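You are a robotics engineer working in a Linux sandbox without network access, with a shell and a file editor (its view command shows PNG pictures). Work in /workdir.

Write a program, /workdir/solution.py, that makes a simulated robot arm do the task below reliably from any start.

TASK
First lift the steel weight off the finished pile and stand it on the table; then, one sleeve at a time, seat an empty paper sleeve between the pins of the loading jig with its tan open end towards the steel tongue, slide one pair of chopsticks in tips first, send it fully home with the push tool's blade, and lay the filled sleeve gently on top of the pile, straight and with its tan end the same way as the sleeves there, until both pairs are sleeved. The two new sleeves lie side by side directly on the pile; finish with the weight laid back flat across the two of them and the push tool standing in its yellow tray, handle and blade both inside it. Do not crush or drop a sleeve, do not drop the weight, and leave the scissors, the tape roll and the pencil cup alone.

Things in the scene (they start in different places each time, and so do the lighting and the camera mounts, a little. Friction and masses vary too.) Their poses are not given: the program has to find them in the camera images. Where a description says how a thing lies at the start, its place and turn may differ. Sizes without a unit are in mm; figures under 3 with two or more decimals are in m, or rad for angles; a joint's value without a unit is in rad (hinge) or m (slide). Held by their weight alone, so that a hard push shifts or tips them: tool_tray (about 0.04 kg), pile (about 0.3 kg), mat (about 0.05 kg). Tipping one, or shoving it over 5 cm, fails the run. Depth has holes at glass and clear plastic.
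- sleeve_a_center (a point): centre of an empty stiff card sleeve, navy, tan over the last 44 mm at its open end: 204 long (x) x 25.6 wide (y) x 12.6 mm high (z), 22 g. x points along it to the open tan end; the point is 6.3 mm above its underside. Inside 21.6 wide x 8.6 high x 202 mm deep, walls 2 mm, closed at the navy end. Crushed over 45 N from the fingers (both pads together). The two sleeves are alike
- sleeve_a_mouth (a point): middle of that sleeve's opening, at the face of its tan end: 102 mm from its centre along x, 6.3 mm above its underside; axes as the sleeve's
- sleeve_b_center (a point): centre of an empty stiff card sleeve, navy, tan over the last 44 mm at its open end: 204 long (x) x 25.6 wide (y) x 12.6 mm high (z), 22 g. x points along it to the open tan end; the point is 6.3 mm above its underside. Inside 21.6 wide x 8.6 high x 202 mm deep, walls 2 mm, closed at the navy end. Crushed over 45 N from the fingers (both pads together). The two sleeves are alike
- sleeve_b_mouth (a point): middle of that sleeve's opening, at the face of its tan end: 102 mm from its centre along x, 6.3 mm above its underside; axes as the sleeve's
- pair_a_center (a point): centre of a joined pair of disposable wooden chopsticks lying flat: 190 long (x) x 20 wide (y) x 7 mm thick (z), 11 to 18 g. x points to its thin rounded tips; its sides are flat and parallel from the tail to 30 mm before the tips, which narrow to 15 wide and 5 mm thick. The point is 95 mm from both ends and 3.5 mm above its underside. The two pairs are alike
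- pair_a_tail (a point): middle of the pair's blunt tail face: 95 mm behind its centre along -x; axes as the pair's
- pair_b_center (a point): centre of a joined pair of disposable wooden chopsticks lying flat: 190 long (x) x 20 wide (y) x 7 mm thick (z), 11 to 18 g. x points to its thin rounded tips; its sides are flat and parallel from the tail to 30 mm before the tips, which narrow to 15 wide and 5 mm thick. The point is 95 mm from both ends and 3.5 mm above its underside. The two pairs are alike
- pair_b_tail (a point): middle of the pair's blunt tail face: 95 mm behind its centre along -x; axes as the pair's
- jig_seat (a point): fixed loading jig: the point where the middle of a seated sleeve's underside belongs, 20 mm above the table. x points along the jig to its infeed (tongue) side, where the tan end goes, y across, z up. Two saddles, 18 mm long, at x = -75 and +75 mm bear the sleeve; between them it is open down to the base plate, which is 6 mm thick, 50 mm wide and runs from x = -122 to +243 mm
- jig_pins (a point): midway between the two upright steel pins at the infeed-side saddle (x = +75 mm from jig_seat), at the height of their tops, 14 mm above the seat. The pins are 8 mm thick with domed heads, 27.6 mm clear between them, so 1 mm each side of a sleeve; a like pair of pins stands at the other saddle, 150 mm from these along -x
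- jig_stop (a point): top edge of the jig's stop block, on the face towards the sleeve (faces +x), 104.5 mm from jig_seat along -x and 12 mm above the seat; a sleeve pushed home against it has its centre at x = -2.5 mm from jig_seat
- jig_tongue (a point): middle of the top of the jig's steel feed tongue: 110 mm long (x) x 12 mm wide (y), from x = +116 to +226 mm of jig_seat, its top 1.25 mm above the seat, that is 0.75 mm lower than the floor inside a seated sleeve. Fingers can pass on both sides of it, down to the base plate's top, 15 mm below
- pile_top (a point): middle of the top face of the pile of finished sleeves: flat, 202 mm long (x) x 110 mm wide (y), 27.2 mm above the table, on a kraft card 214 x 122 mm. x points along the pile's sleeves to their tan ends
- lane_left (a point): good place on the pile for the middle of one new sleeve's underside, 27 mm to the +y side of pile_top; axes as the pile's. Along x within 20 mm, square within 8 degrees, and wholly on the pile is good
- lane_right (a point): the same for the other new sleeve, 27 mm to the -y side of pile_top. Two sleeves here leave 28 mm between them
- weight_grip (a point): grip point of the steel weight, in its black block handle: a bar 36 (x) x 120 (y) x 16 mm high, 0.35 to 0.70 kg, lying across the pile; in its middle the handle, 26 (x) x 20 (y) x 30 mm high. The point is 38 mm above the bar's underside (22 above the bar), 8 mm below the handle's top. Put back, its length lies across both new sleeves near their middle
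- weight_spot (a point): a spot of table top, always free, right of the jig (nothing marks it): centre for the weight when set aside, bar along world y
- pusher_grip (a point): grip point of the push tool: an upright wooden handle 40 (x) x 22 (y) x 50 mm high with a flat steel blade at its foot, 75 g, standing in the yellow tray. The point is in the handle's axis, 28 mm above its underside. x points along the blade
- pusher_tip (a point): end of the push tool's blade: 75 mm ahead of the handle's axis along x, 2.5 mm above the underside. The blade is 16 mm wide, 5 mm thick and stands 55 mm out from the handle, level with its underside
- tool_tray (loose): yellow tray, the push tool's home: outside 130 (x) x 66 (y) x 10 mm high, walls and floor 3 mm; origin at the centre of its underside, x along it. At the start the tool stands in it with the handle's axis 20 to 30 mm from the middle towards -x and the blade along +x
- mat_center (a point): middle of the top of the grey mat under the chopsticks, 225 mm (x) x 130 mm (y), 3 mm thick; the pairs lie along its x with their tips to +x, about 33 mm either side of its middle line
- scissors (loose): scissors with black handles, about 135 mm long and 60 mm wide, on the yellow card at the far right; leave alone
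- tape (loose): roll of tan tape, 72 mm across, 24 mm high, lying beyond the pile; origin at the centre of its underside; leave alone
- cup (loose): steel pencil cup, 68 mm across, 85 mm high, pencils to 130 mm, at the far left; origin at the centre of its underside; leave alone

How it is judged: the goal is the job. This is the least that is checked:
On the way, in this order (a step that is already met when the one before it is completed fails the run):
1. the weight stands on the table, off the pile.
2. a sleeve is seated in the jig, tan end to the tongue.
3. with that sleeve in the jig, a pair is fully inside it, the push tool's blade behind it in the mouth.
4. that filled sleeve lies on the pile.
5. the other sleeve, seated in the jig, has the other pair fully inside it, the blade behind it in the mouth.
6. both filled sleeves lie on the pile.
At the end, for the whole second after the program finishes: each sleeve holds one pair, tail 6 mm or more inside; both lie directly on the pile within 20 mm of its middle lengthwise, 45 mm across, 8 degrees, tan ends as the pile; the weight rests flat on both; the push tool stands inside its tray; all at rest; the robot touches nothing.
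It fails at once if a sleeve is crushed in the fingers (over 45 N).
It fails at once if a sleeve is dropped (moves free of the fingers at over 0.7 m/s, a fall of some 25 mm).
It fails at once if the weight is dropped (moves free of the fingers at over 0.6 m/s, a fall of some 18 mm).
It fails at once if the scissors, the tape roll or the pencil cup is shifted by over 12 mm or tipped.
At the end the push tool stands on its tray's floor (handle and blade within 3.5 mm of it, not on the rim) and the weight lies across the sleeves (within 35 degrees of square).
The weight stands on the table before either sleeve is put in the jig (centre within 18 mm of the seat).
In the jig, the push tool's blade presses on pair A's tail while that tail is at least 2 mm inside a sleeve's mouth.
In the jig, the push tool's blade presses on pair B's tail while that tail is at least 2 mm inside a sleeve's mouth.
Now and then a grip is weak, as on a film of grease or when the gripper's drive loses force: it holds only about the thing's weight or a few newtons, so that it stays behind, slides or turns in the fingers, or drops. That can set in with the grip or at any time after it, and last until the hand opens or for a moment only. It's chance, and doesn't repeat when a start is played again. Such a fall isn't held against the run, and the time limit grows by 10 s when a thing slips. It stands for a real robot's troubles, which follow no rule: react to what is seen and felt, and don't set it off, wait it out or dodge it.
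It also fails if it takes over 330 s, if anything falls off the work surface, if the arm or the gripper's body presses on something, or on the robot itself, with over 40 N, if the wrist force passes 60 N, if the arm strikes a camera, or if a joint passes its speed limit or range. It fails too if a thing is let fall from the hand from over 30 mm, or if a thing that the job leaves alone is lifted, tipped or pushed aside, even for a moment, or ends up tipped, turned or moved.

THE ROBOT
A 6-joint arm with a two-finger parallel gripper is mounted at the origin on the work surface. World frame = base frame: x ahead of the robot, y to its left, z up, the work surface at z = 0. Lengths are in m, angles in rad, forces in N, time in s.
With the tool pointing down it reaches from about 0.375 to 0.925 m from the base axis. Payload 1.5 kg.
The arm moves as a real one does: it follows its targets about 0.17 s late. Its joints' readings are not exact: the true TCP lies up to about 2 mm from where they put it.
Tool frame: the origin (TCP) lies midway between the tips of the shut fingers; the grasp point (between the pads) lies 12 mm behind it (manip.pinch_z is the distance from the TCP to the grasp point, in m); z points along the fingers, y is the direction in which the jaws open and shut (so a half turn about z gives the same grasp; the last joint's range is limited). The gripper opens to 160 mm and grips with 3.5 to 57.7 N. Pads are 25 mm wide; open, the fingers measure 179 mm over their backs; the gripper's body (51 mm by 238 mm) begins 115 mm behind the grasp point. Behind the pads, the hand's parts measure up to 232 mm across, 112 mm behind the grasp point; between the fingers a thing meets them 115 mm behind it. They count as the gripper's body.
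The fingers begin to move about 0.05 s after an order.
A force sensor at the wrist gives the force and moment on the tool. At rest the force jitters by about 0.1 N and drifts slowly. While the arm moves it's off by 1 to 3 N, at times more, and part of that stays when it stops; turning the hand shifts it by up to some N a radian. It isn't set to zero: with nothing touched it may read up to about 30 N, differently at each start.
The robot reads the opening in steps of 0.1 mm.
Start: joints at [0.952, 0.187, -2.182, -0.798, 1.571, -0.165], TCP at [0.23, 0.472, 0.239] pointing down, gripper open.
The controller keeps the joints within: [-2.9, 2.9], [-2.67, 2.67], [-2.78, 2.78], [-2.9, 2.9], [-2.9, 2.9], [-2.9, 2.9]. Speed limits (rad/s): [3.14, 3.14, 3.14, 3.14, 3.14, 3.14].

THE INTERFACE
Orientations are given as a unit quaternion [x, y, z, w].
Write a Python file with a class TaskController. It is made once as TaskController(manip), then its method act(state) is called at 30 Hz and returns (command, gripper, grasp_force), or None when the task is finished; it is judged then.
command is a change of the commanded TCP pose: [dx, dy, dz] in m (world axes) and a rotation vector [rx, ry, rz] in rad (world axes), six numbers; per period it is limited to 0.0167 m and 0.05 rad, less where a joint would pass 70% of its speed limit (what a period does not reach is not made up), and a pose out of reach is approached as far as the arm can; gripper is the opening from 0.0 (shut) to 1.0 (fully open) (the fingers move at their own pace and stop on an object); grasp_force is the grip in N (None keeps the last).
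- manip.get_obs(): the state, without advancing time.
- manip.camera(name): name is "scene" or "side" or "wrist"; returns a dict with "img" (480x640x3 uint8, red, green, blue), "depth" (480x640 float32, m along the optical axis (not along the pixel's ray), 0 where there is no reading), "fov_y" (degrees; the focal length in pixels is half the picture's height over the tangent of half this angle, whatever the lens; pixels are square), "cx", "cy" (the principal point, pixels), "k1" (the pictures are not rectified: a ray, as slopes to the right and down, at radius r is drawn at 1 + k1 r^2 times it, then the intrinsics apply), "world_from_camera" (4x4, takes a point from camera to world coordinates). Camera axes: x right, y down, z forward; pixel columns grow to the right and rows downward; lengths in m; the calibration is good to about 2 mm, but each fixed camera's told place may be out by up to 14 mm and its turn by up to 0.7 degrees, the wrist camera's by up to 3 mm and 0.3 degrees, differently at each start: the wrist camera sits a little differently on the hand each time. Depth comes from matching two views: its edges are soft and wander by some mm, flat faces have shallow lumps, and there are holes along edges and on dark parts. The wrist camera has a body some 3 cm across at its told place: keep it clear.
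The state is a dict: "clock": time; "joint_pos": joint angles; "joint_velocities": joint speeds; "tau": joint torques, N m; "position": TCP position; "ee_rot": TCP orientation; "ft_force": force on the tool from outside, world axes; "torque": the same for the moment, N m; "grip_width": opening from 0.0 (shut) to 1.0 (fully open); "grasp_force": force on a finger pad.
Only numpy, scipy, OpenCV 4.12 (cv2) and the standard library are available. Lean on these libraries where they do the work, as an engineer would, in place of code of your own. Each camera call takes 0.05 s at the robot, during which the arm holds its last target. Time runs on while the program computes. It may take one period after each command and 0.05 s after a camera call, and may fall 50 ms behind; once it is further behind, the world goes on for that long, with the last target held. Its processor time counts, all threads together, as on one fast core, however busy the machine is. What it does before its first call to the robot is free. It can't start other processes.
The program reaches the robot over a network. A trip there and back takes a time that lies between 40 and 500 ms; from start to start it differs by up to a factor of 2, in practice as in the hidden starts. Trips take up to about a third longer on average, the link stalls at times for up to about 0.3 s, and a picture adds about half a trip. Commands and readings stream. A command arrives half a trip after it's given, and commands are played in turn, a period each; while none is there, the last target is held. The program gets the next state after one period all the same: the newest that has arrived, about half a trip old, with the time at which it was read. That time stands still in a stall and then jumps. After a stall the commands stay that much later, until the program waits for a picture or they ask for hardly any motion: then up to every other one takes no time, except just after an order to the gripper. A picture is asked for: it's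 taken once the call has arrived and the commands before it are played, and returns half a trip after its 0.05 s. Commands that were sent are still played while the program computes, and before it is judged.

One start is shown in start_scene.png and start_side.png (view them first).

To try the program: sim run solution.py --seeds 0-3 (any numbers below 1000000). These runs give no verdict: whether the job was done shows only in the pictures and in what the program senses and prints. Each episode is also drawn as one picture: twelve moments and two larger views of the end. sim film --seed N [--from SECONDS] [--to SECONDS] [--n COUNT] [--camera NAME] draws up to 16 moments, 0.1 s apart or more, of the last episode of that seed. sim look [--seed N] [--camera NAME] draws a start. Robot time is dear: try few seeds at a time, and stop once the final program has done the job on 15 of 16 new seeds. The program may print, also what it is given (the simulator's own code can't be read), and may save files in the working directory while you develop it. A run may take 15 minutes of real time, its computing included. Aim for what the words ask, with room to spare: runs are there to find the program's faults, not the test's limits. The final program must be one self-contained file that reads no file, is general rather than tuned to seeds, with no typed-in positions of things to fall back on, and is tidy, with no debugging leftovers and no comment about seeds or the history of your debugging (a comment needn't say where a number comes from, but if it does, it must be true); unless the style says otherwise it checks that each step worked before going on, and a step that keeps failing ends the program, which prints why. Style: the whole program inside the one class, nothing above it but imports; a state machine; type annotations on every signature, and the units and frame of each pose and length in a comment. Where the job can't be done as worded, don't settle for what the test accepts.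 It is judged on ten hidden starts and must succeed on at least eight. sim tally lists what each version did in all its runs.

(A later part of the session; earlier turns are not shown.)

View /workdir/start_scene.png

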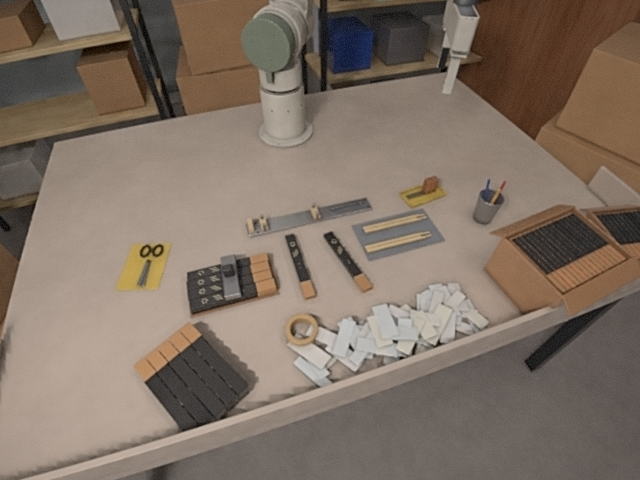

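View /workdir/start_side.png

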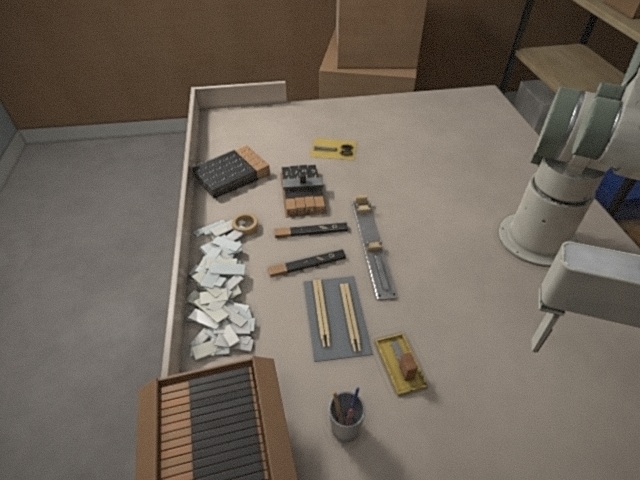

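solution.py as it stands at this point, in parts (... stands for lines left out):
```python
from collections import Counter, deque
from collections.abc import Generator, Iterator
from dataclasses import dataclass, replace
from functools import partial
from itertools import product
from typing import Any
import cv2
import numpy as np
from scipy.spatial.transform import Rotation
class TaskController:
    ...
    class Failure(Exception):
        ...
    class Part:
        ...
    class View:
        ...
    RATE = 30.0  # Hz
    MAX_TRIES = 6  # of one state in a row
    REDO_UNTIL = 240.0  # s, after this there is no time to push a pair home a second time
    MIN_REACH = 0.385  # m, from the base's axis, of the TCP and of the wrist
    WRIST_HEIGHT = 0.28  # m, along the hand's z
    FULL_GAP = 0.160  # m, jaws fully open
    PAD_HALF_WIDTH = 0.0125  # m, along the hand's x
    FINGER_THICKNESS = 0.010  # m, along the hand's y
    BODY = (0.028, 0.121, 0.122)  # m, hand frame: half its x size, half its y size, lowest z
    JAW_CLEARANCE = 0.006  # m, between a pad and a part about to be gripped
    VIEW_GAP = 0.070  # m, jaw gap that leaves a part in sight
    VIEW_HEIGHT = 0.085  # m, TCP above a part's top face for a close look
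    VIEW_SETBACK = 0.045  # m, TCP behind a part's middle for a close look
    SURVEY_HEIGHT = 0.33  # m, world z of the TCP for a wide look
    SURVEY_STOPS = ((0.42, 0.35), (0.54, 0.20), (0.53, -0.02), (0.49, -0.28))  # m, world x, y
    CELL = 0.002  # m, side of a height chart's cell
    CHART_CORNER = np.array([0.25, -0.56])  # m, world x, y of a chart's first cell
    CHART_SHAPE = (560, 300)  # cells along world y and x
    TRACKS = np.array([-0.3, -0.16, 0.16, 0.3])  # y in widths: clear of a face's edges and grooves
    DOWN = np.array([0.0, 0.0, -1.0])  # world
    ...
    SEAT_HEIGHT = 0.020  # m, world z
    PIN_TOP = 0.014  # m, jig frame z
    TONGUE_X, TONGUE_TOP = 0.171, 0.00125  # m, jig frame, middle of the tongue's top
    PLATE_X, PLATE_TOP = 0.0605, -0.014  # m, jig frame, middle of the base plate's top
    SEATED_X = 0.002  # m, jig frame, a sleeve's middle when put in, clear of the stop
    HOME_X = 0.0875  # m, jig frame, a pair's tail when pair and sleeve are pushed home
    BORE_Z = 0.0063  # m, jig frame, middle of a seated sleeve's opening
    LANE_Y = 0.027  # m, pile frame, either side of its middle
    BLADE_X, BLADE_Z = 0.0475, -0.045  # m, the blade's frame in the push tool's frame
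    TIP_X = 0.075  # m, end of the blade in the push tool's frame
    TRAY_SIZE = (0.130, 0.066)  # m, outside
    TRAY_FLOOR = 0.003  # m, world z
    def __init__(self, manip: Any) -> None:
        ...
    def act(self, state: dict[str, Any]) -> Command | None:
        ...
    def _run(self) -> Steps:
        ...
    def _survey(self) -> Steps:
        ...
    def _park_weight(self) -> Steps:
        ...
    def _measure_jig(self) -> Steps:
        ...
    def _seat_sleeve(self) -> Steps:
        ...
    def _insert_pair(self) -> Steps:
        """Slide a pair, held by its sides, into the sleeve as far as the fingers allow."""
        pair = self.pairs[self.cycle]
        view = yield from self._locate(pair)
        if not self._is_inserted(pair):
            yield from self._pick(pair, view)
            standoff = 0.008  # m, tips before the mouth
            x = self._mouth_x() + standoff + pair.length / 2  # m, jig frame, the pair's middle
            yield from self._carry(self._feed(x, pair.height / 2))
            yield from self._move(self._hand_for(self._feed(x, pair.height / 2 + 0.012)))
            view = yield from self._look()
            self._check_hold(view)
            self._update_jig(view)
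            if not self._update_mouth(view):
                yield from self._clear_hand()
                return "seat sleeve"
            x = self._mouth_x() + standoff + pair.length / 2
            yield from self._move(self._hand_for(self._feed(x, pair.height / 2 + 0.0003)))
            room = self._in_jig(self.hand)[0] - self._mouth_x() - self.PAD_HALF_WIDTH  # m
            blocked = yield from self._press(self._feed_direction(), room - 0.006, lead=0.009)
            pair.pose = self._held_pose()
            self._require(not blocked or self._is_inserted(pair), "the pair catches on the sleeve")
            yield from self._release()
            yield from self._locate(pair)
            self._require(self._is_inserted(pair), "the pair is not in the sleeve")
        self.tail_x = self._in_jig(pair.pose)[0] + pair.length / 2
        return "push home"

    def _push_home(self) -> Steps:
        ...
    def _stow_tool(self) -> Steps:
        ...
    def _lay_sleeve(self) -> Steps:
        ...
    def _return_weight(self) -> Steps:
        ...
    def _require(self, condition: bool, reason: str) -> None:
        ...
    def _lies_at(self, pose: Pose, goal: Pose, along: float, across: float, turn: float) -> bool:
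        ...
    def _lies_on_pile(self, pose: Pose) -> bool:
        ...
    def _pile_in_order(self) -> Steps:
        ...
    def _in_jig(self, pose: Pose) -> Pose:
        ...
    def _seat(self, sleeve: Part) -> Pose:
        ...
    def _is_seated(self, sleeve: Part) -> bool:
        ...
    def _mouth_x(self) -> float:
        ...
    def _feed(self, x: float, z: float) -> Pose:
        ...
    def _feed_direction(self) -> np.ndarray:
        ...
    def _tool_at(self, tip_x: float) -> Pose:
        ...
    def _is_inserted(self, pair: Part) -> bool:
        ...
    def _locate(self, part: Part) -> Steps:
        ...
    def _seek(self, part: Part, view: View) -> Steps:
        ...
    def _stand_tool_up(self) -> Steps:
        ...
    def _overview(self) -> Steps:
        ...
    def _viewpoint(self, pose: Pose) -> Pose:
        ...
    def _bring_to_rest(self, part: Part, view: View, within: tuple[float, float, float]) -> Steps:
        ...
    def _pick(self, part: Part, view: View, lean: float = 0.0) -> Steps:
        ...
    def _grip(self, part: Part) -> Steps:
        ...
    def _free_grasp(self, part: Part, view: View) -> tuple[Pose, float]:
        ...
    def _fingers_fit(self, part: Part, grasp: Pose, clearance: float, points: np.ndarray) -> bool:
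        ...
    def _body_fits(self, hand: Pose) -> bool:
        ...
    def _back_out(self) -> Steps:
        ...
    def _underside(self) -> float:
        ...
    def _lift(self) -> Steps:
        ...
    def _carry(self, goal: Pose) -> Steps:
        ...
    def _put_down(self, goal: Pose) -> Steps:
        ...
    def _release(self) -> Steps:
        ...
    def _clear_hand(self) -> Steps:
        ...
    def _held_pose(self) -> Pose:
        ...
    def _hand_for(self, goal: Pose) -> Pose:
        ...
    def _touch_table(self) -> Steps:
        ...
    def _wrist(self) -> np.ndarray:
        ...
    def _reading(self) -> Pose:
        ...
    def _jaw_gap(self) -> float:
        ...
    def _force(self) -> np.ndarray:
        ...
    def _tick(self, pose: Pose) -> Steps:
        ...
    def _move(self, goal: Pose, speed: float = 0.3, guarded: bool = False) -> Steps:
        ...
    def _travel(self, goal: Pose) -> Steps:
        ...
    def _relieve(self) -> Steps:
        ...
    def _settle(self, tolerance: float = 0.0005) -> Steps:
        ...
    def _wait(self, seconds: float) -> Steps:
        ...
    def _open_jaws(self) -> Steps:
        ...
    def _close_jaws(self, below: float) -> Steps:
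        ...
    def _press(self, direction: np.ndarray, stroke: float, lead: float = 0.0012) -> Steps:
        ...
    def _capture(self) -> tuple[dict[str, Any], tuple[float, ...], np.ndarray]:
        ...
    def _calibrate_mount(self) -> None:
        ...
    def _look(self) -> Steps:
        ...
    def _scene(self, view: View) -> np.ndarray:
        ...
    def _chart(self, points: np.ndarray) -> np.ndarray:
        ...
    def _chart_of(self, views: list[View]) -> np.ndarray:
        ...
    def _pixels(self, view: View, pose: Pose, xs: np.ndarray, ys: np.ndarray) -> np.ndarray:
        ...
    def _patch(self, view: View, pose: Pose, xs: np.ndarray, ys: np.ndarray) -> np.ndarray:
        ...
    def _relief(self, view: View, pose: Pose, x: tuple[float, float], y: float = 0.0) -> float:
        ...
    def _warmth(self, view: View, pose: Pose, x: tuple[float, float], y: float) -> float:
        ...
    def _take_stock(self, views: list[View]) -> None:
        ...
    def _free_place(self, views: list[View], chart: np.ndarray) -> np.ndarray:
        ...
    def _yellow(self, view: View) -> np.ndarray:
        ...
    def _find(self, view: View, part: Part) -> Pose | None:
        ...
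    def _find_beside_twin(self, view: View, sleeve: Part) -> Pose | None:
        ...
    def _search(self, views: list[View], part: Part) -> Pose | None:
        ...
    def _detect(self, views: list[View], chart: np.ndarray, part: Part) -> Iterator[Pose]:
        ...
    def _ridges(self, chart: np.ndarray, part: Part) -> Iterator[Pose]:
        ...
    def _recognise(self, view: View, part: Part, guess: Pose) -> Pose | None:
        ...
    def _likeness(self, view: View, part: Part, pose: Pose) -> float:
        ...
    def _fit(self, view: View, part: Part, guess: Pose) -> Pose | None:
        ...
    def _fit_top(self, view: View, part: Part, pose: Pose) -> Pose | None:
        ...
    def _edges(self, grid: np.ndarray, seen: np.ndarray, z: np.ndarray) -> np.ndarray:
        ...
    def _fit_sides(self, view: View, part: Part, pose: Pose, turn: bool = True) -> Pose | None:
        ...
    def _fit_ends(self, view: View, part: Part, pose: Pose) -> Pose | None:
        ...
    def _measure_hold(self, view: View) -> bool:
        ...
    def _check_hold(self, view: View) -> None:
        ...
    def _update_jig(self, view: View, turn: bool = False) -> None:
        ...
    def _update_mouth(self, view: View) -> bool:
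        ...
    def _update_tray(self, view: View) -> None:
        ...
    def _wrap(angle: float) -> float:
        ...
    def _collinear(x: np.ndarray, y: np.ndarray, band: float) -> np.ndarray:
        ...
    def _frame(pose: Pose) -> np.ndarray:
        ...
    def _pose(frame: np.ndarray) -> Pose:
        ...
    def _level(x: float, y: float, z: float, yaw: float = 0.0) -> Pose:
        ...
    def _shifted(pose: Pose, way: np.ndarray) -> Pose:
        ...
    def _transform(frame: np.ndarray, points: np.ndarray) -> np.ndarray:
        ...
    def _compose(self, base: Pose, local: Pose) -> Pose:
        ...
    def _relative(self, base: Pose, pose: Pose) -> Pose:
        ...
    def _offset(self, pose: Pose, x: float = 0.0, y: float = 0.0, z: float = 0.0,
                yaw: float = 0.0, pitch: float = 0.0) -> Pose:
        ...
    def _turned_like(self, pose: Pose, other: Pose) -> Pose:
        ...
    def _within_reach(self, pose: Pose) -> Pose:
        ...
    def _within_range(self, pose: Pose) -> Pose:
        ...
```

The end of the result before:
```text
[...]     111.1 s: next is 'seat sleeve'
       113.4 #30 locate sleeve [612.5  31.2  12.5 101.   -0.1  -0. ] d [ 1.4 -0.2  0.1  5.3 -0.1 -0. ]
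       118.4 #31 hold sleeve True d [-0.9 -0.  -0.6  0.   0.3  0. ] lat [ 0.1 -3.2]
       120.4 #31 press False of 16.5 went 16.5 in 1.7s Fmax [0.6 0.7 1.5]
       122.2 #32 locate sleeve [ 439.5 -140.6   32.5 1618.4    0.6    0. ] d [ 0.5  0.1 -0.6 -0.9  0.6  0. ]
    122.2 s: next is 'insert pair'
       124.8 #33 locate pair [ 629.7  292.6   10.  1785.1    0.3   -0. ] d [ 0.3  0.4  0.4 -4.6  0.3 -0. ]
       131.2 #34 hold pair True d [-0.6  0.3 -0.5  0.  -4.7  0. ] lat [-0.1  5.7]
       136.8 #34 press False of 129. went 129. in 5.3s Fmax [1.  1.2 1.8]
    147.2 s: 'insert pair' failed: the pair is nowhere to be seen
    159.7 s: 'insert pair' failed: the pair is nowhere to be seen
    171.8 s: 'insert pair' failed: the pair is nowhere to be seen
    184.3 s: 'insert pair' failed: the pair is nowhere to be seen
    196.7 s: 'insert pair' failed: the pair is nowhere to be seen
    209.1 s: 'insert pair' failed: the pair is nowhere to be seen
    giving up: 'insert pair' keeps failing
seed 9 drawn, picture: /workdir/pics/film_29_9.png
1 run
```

```bash
cd /workdir && python3 - <<'E'
s=open('solution.py').read()
a='''            room = self._in_jig(self.hand)[0] - self._mouth_x() - self.PAD_HALF_WIDTH  # m
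'''
b='''            # The fingers stop short of the mouth, and so does the pair's middle, to stay in sight.
            room = min(self._in_jig(self.hand)[0], x) - self._mouth_x() - self.PAD_HALF_WIDTH  # m
'''
assert a in s; s=s.replace(a,b)
a='''"""Slide a pair, held by its sides, into the sleeve as far as the fingers allow."""'''
assert a in s; s=s.replace(a,'''"""Slide a pair, held by its sides, nearly half way into the sleeve."""''')
open('solution.py','w').write(s)
E
awk 'length>100' solution.py
python3 dev/mk.py m '' "dict()" && sed -i 's/BODY = (0.028, 0.121, 0.122)/BODY = (0.035, 0.135, 0.114)/' dev/wrapped.py && sim run dev/wrapped.py --seeds 9 > dev/out_m.txt 2>&1; cat dev/out_m.txt | cut -c1-150 | grep -v "jig d" | sed -n '1,3p;42,200p'
```

```text
seed 9: ran (167.15 s, 0.83 s of it while the program computed)
  peaks (forces smoothed over 0.04 s; joint_speed as a share of its limit): {'wrist_N': 19.92, 'joint_speed': 0.53}
  printed:
       92.5 #25 locate sleeve [612.5  31.2  12.6 100.7   0.2   0. ] d [ 1.4 -0.2  0.1  5.   0.2  0. ]
    94.7 s: weak grip on the sleeve, gripping again
       98.2 #26 hold sleeve True d [-0.5 -0.  -0.3  0.  -0.6  0. ] lat [-0.1  1.9]
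       100.2 #26 press False of 16.5 went 16.5 in 1.7s Fmax [0.8 0.8 2. ]
       102.0 #27 locate sleeve [ 439.6 -140.8   32.5 1621.9    0.1    0. ] d [ 0.3  0.2 -0.6  2.4  0.1  0. ]
    102.0 s: next is 'insert pair'
       104.7 #28 locate pair [ 629.7  292.4   10.  1785.1    0.2   -0. ] d [ 0.1  0.4  0.4 -4.5  0.2 -0. ]
       111.0 #29 hold pair True d [-0.4  0.3 -0.5  0.  -4.2  0. ] lat [-0.1  4.9]
       114.8 #29 press False of 84.5 went 84.5 in 3.5s Fmax [1.7 1.  1.7]
       116.6 #30 locate pair [  434.1   -19.1    28.9 -1521.     -7.6    -0. ] d [-1.3 -0.1 -1.2  1.1 -7.6 -0. ]
    116.6 s: next is 'push home'
       118.9 #31 locate tool [  428.6   362.6    52.9 -1797.6    -5.9    -0. ] d [ 0.  -0.1 -0.   3.5  1.1 -0. ]
       123.5 #32 hold tool True d [ 0.4  0.  -0.6  0.   7.   0. ] lat [-0.  -1.9]
       126.2 #33 hold tool True d [ 0.2 -0.1  0.1  0.   3.5  0. ] lat [ 0.  -3.1]
       131.3 #33 press True of 29.8 went 25.9 in 4.9s Fmax [0.6 5.9 1.3]
       132.2 #34 hold tool True d [ 0.1 -0.  -0.2  0.  -4.1  0. ] lat [0. 2.]
    pair pushed 13.0 mm into the sleeve
    132.2 s: next is 'stow tool'
       135.0 #35 hold tool True d [-0.1  0.1 -0.   0.  -0.9  0. ] lat [0.  2.8]
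       137.7 #35 press True of 5.6 went 4.1 in 2.0s Fmax [2.  2.1 9.7]
       139.6 #36 locate tool [  429.4   364.2    53.  -1803.     -2.2     0. ] d [-0.6  0.3  0.1  0.2 -2.2  0. ]
    139.6 s: next is 'lay sleeve'
       143.4 #37 locate sleeve [ 439.6 -146.    32.5 1622.7    0.1   -0. ] d [-0.1  0.7 -0.1  3.2  0.1 -0. ]
       147.7 #38 hold sleeve True d [ 0.5  0.  -0.7  0.  -0.9  0. ] lat [ 0.1 -2. ]
       150.3 #38 press True of 5.5 went 4.2 in 2.1s Fmax [1.9 1.3 7.5]
       152.2 #39 locate sleeve [ 560.2 -239.3   39.7 1672.8   -0.3    0. ] d [-0.  -0.4  0.1 -1.5 -0.3  0. ]
    152.2 s: next is 'return weight'
       154.7 #40 locate weight [ 459.8 -342.5   16.    11.5    1.4    0. ] d [-0.7 -0.  -0.   3.6  0.  -0. ]
       159.6 #41 hold weight True d [ 0.3 -0.  -0.7  0.  -1.5  0. ] lat [ 0.1 -3. ]
       162.0 #41 press True of 5.5 went 4.1 in 2.1s Fmax [ 1.8  1.5 10.4]
       163.7 #42 locate weight [ 587.4 -236.9   55.7  100.8    0.7    0. ] d [ 0.3 -0.3  0.  -2.7  0.7  0. ]
    165.7 s: next is 'done'
seed 9 drawn, picture: /workdir/pics/film_30_9.png
1 run
```

```bash
cd /workdir && sim run solution.py --seeds 100-103 > dev/fin_a.txt 2>&1; cat dev/fin_a.txt | grep -v -E "next is '(park|measure|seat|insert|push|stow|lay|return)"
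```

```text
seed 100: ran (163.07 s, 1.03 s of it while the program computed)
  peaks (forces smoothed over 0.04 s; joint_speed as a share of its limit): {'wrist_N': 20.6, 'joint_speed': 0.53}
  printed:
    pair pushed 12.0 mm into the sleeve
    pair pushed 12.0 mm into the sleeve
    161.6 s: next is 'done'
seed 101: ran (163.37 s, 1.08 s of it while the program computed)
  peaks (forces smoothed over 0.04 s; joint_speed as a share of its limit): {'wrist_N': 20.1, 'joint_speed': 0.53}
  printed:
    pair pushed 12.2 mm into the sleeve
    pair pushed 11.9 mm into the sleeve
    161.9 s: next is 'done'
seed 102: ran (163.97 s, 0.99 s of it while the program computed)
  peaks (forces smoothed over 0.04 s; joint_speed as a share of its limit): {'wrist_N': 20.09, 'joint_speed': 0.54}
  printed:
    pair pushed 12.8 mm into the sleeve
    pair pushed 12.9 mm into the sleeve
    162.5 s: next is 'done'
seed 103: ran (169.27 s, 0.97 s of it while the program computed)
  peaks (forces smoothed over 0.04 s; joint_speed as a share of its limit): {'wrist_N': 19.8, 'joint_speed': 0.54}
  printed:
    pair pushed 12.5 mm into the sleeve
    122.4 s: weak grip on the tool, gripping again
    pair pushed 11.7 mm into the sleeve
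    167.8 s: next is 'done'
seed 100 drawn, picture: /workdir/pics/film_34_100.png
seed 101 drawn, picture: /workdir/pics/film_34_101.png
seed 102 drawn, picture: /workdir/pics/film_34_102.png
seed 103 drawn, picture: /workdir/pics/film_34_103.png
4 run
```

View /workdir/pics/film_34_100.png

```bash
cd /workdir && python3 -c "
import cv2;print(cv2.imread('pics/film_34_100.png').shape)"; sim run solution.py --seeds 104-107 > dev/fin_b.txt 2>&1; cat dev/fin_b.txt | grep -v -E "next is '(park|measure|seat|insert|push|stow|lay|return)"
```

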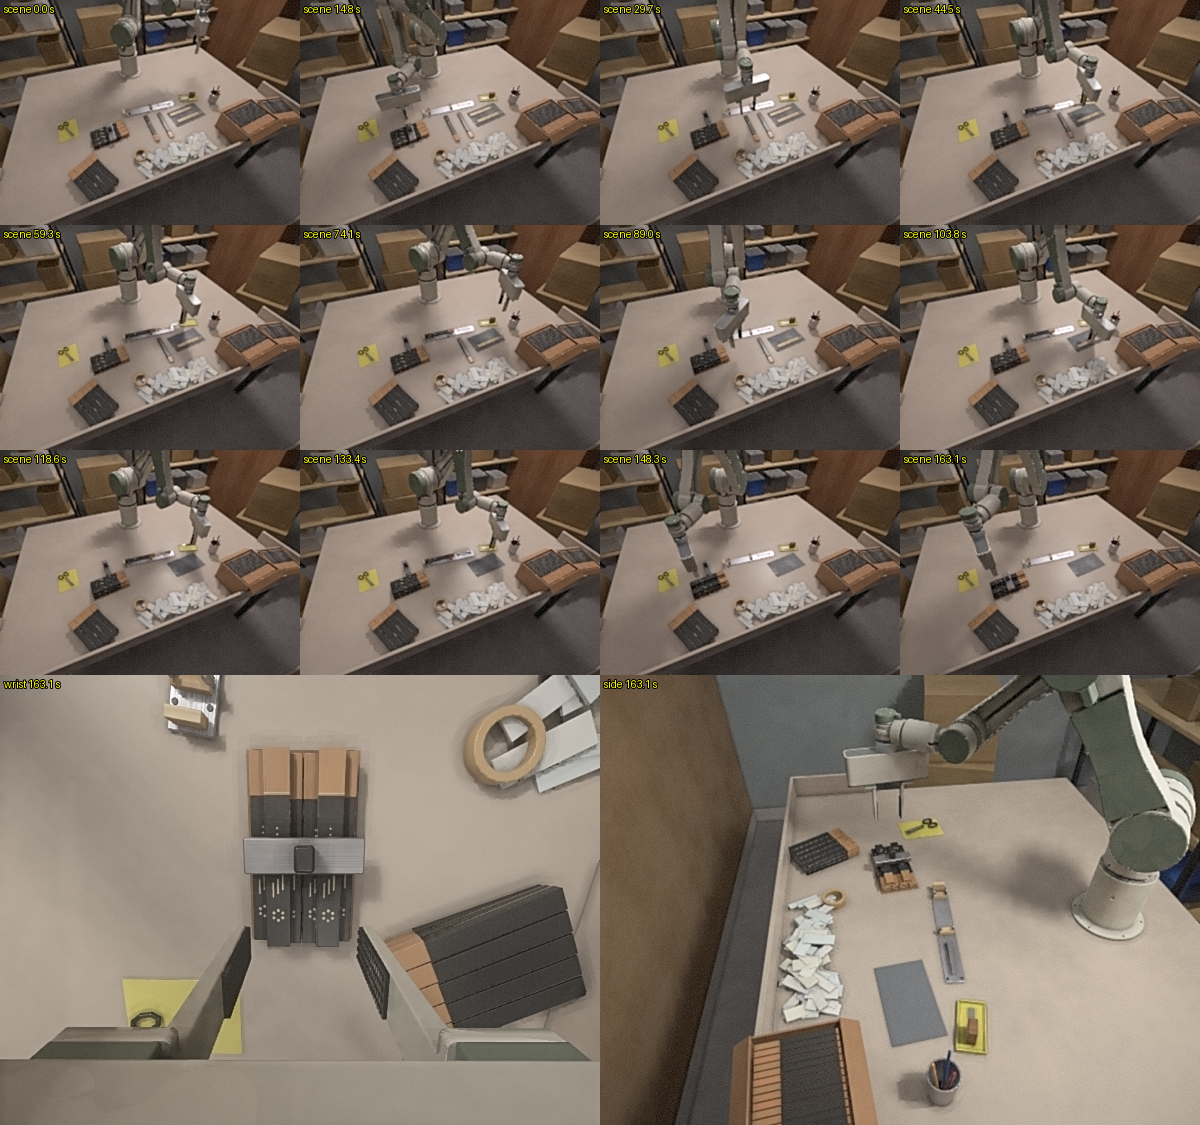

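```text
(1125, 1200, 3)
seed 104: ran (169.9 s, 1.13 s of it while the program computed)
  peaks (forces smoothed over 0.04 s; joint_speed as a share of its limit): {'wrist_N': 20.59, 'joint_speed': 0.53}
  printed:
    59.4 s: weak grip on the tool, gripping again
    pair pushed 12.6 mm into the sleeve
    pair pushed 12.4 mm into the sleeve
    168.4 s: next is 'done'
seed 105: ran (170.61 s, 1.02 s of it while the program computed)
  peaks (forces smoothed over 0.04 s; joint_speed as a share of its limit): {'wrist_N': 20.14, 'joint_speed': 0.53}
  printed:
    pair pushed 12.7 mm into the sleeve
    pair pushed 13.1 mm into the sleeve
    169.1 s: next is 'done'
seed 106: ran (167.22 s, 0.94 s of it while the program computed)
  peaks (forces smoothed over 0.04 s; joint_speed as a share of its limit): {'wrist_N': 19.6, 'joint_speed': 0.53}
  printed:
    pair pushed 13.0 mm into the sleeve
    pair pushed 12.6 mm into the sleeve
    144.9 s: weak grip on the sleeve, gripping again
    165.8 s: next is 'done'
seed 107: ran (163.18 s, 1.07 s of it while the program computed)
  peaks (forces smoothed over 0.04 s; joint_speed as a share of its limit): {'wrist_N': 19.95, 'joint_speed': 0.53}
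  printed:
    pair pushed 11.8 mm into the sleeve
    pair pushed 12.5 mm into the sleeve
    161.7 s: next is 'done'
seed 104 drawn, picture: /workdir/pics/film_38_104.png
seed 105 drawn, picture: /workdir/pics/film_38_105.png
seed 106 drawn, picture: /workdir/pics/film_38_106.png
seed 107 drawn, picture: /workdir/pics/film_38_107.png
4 run
```

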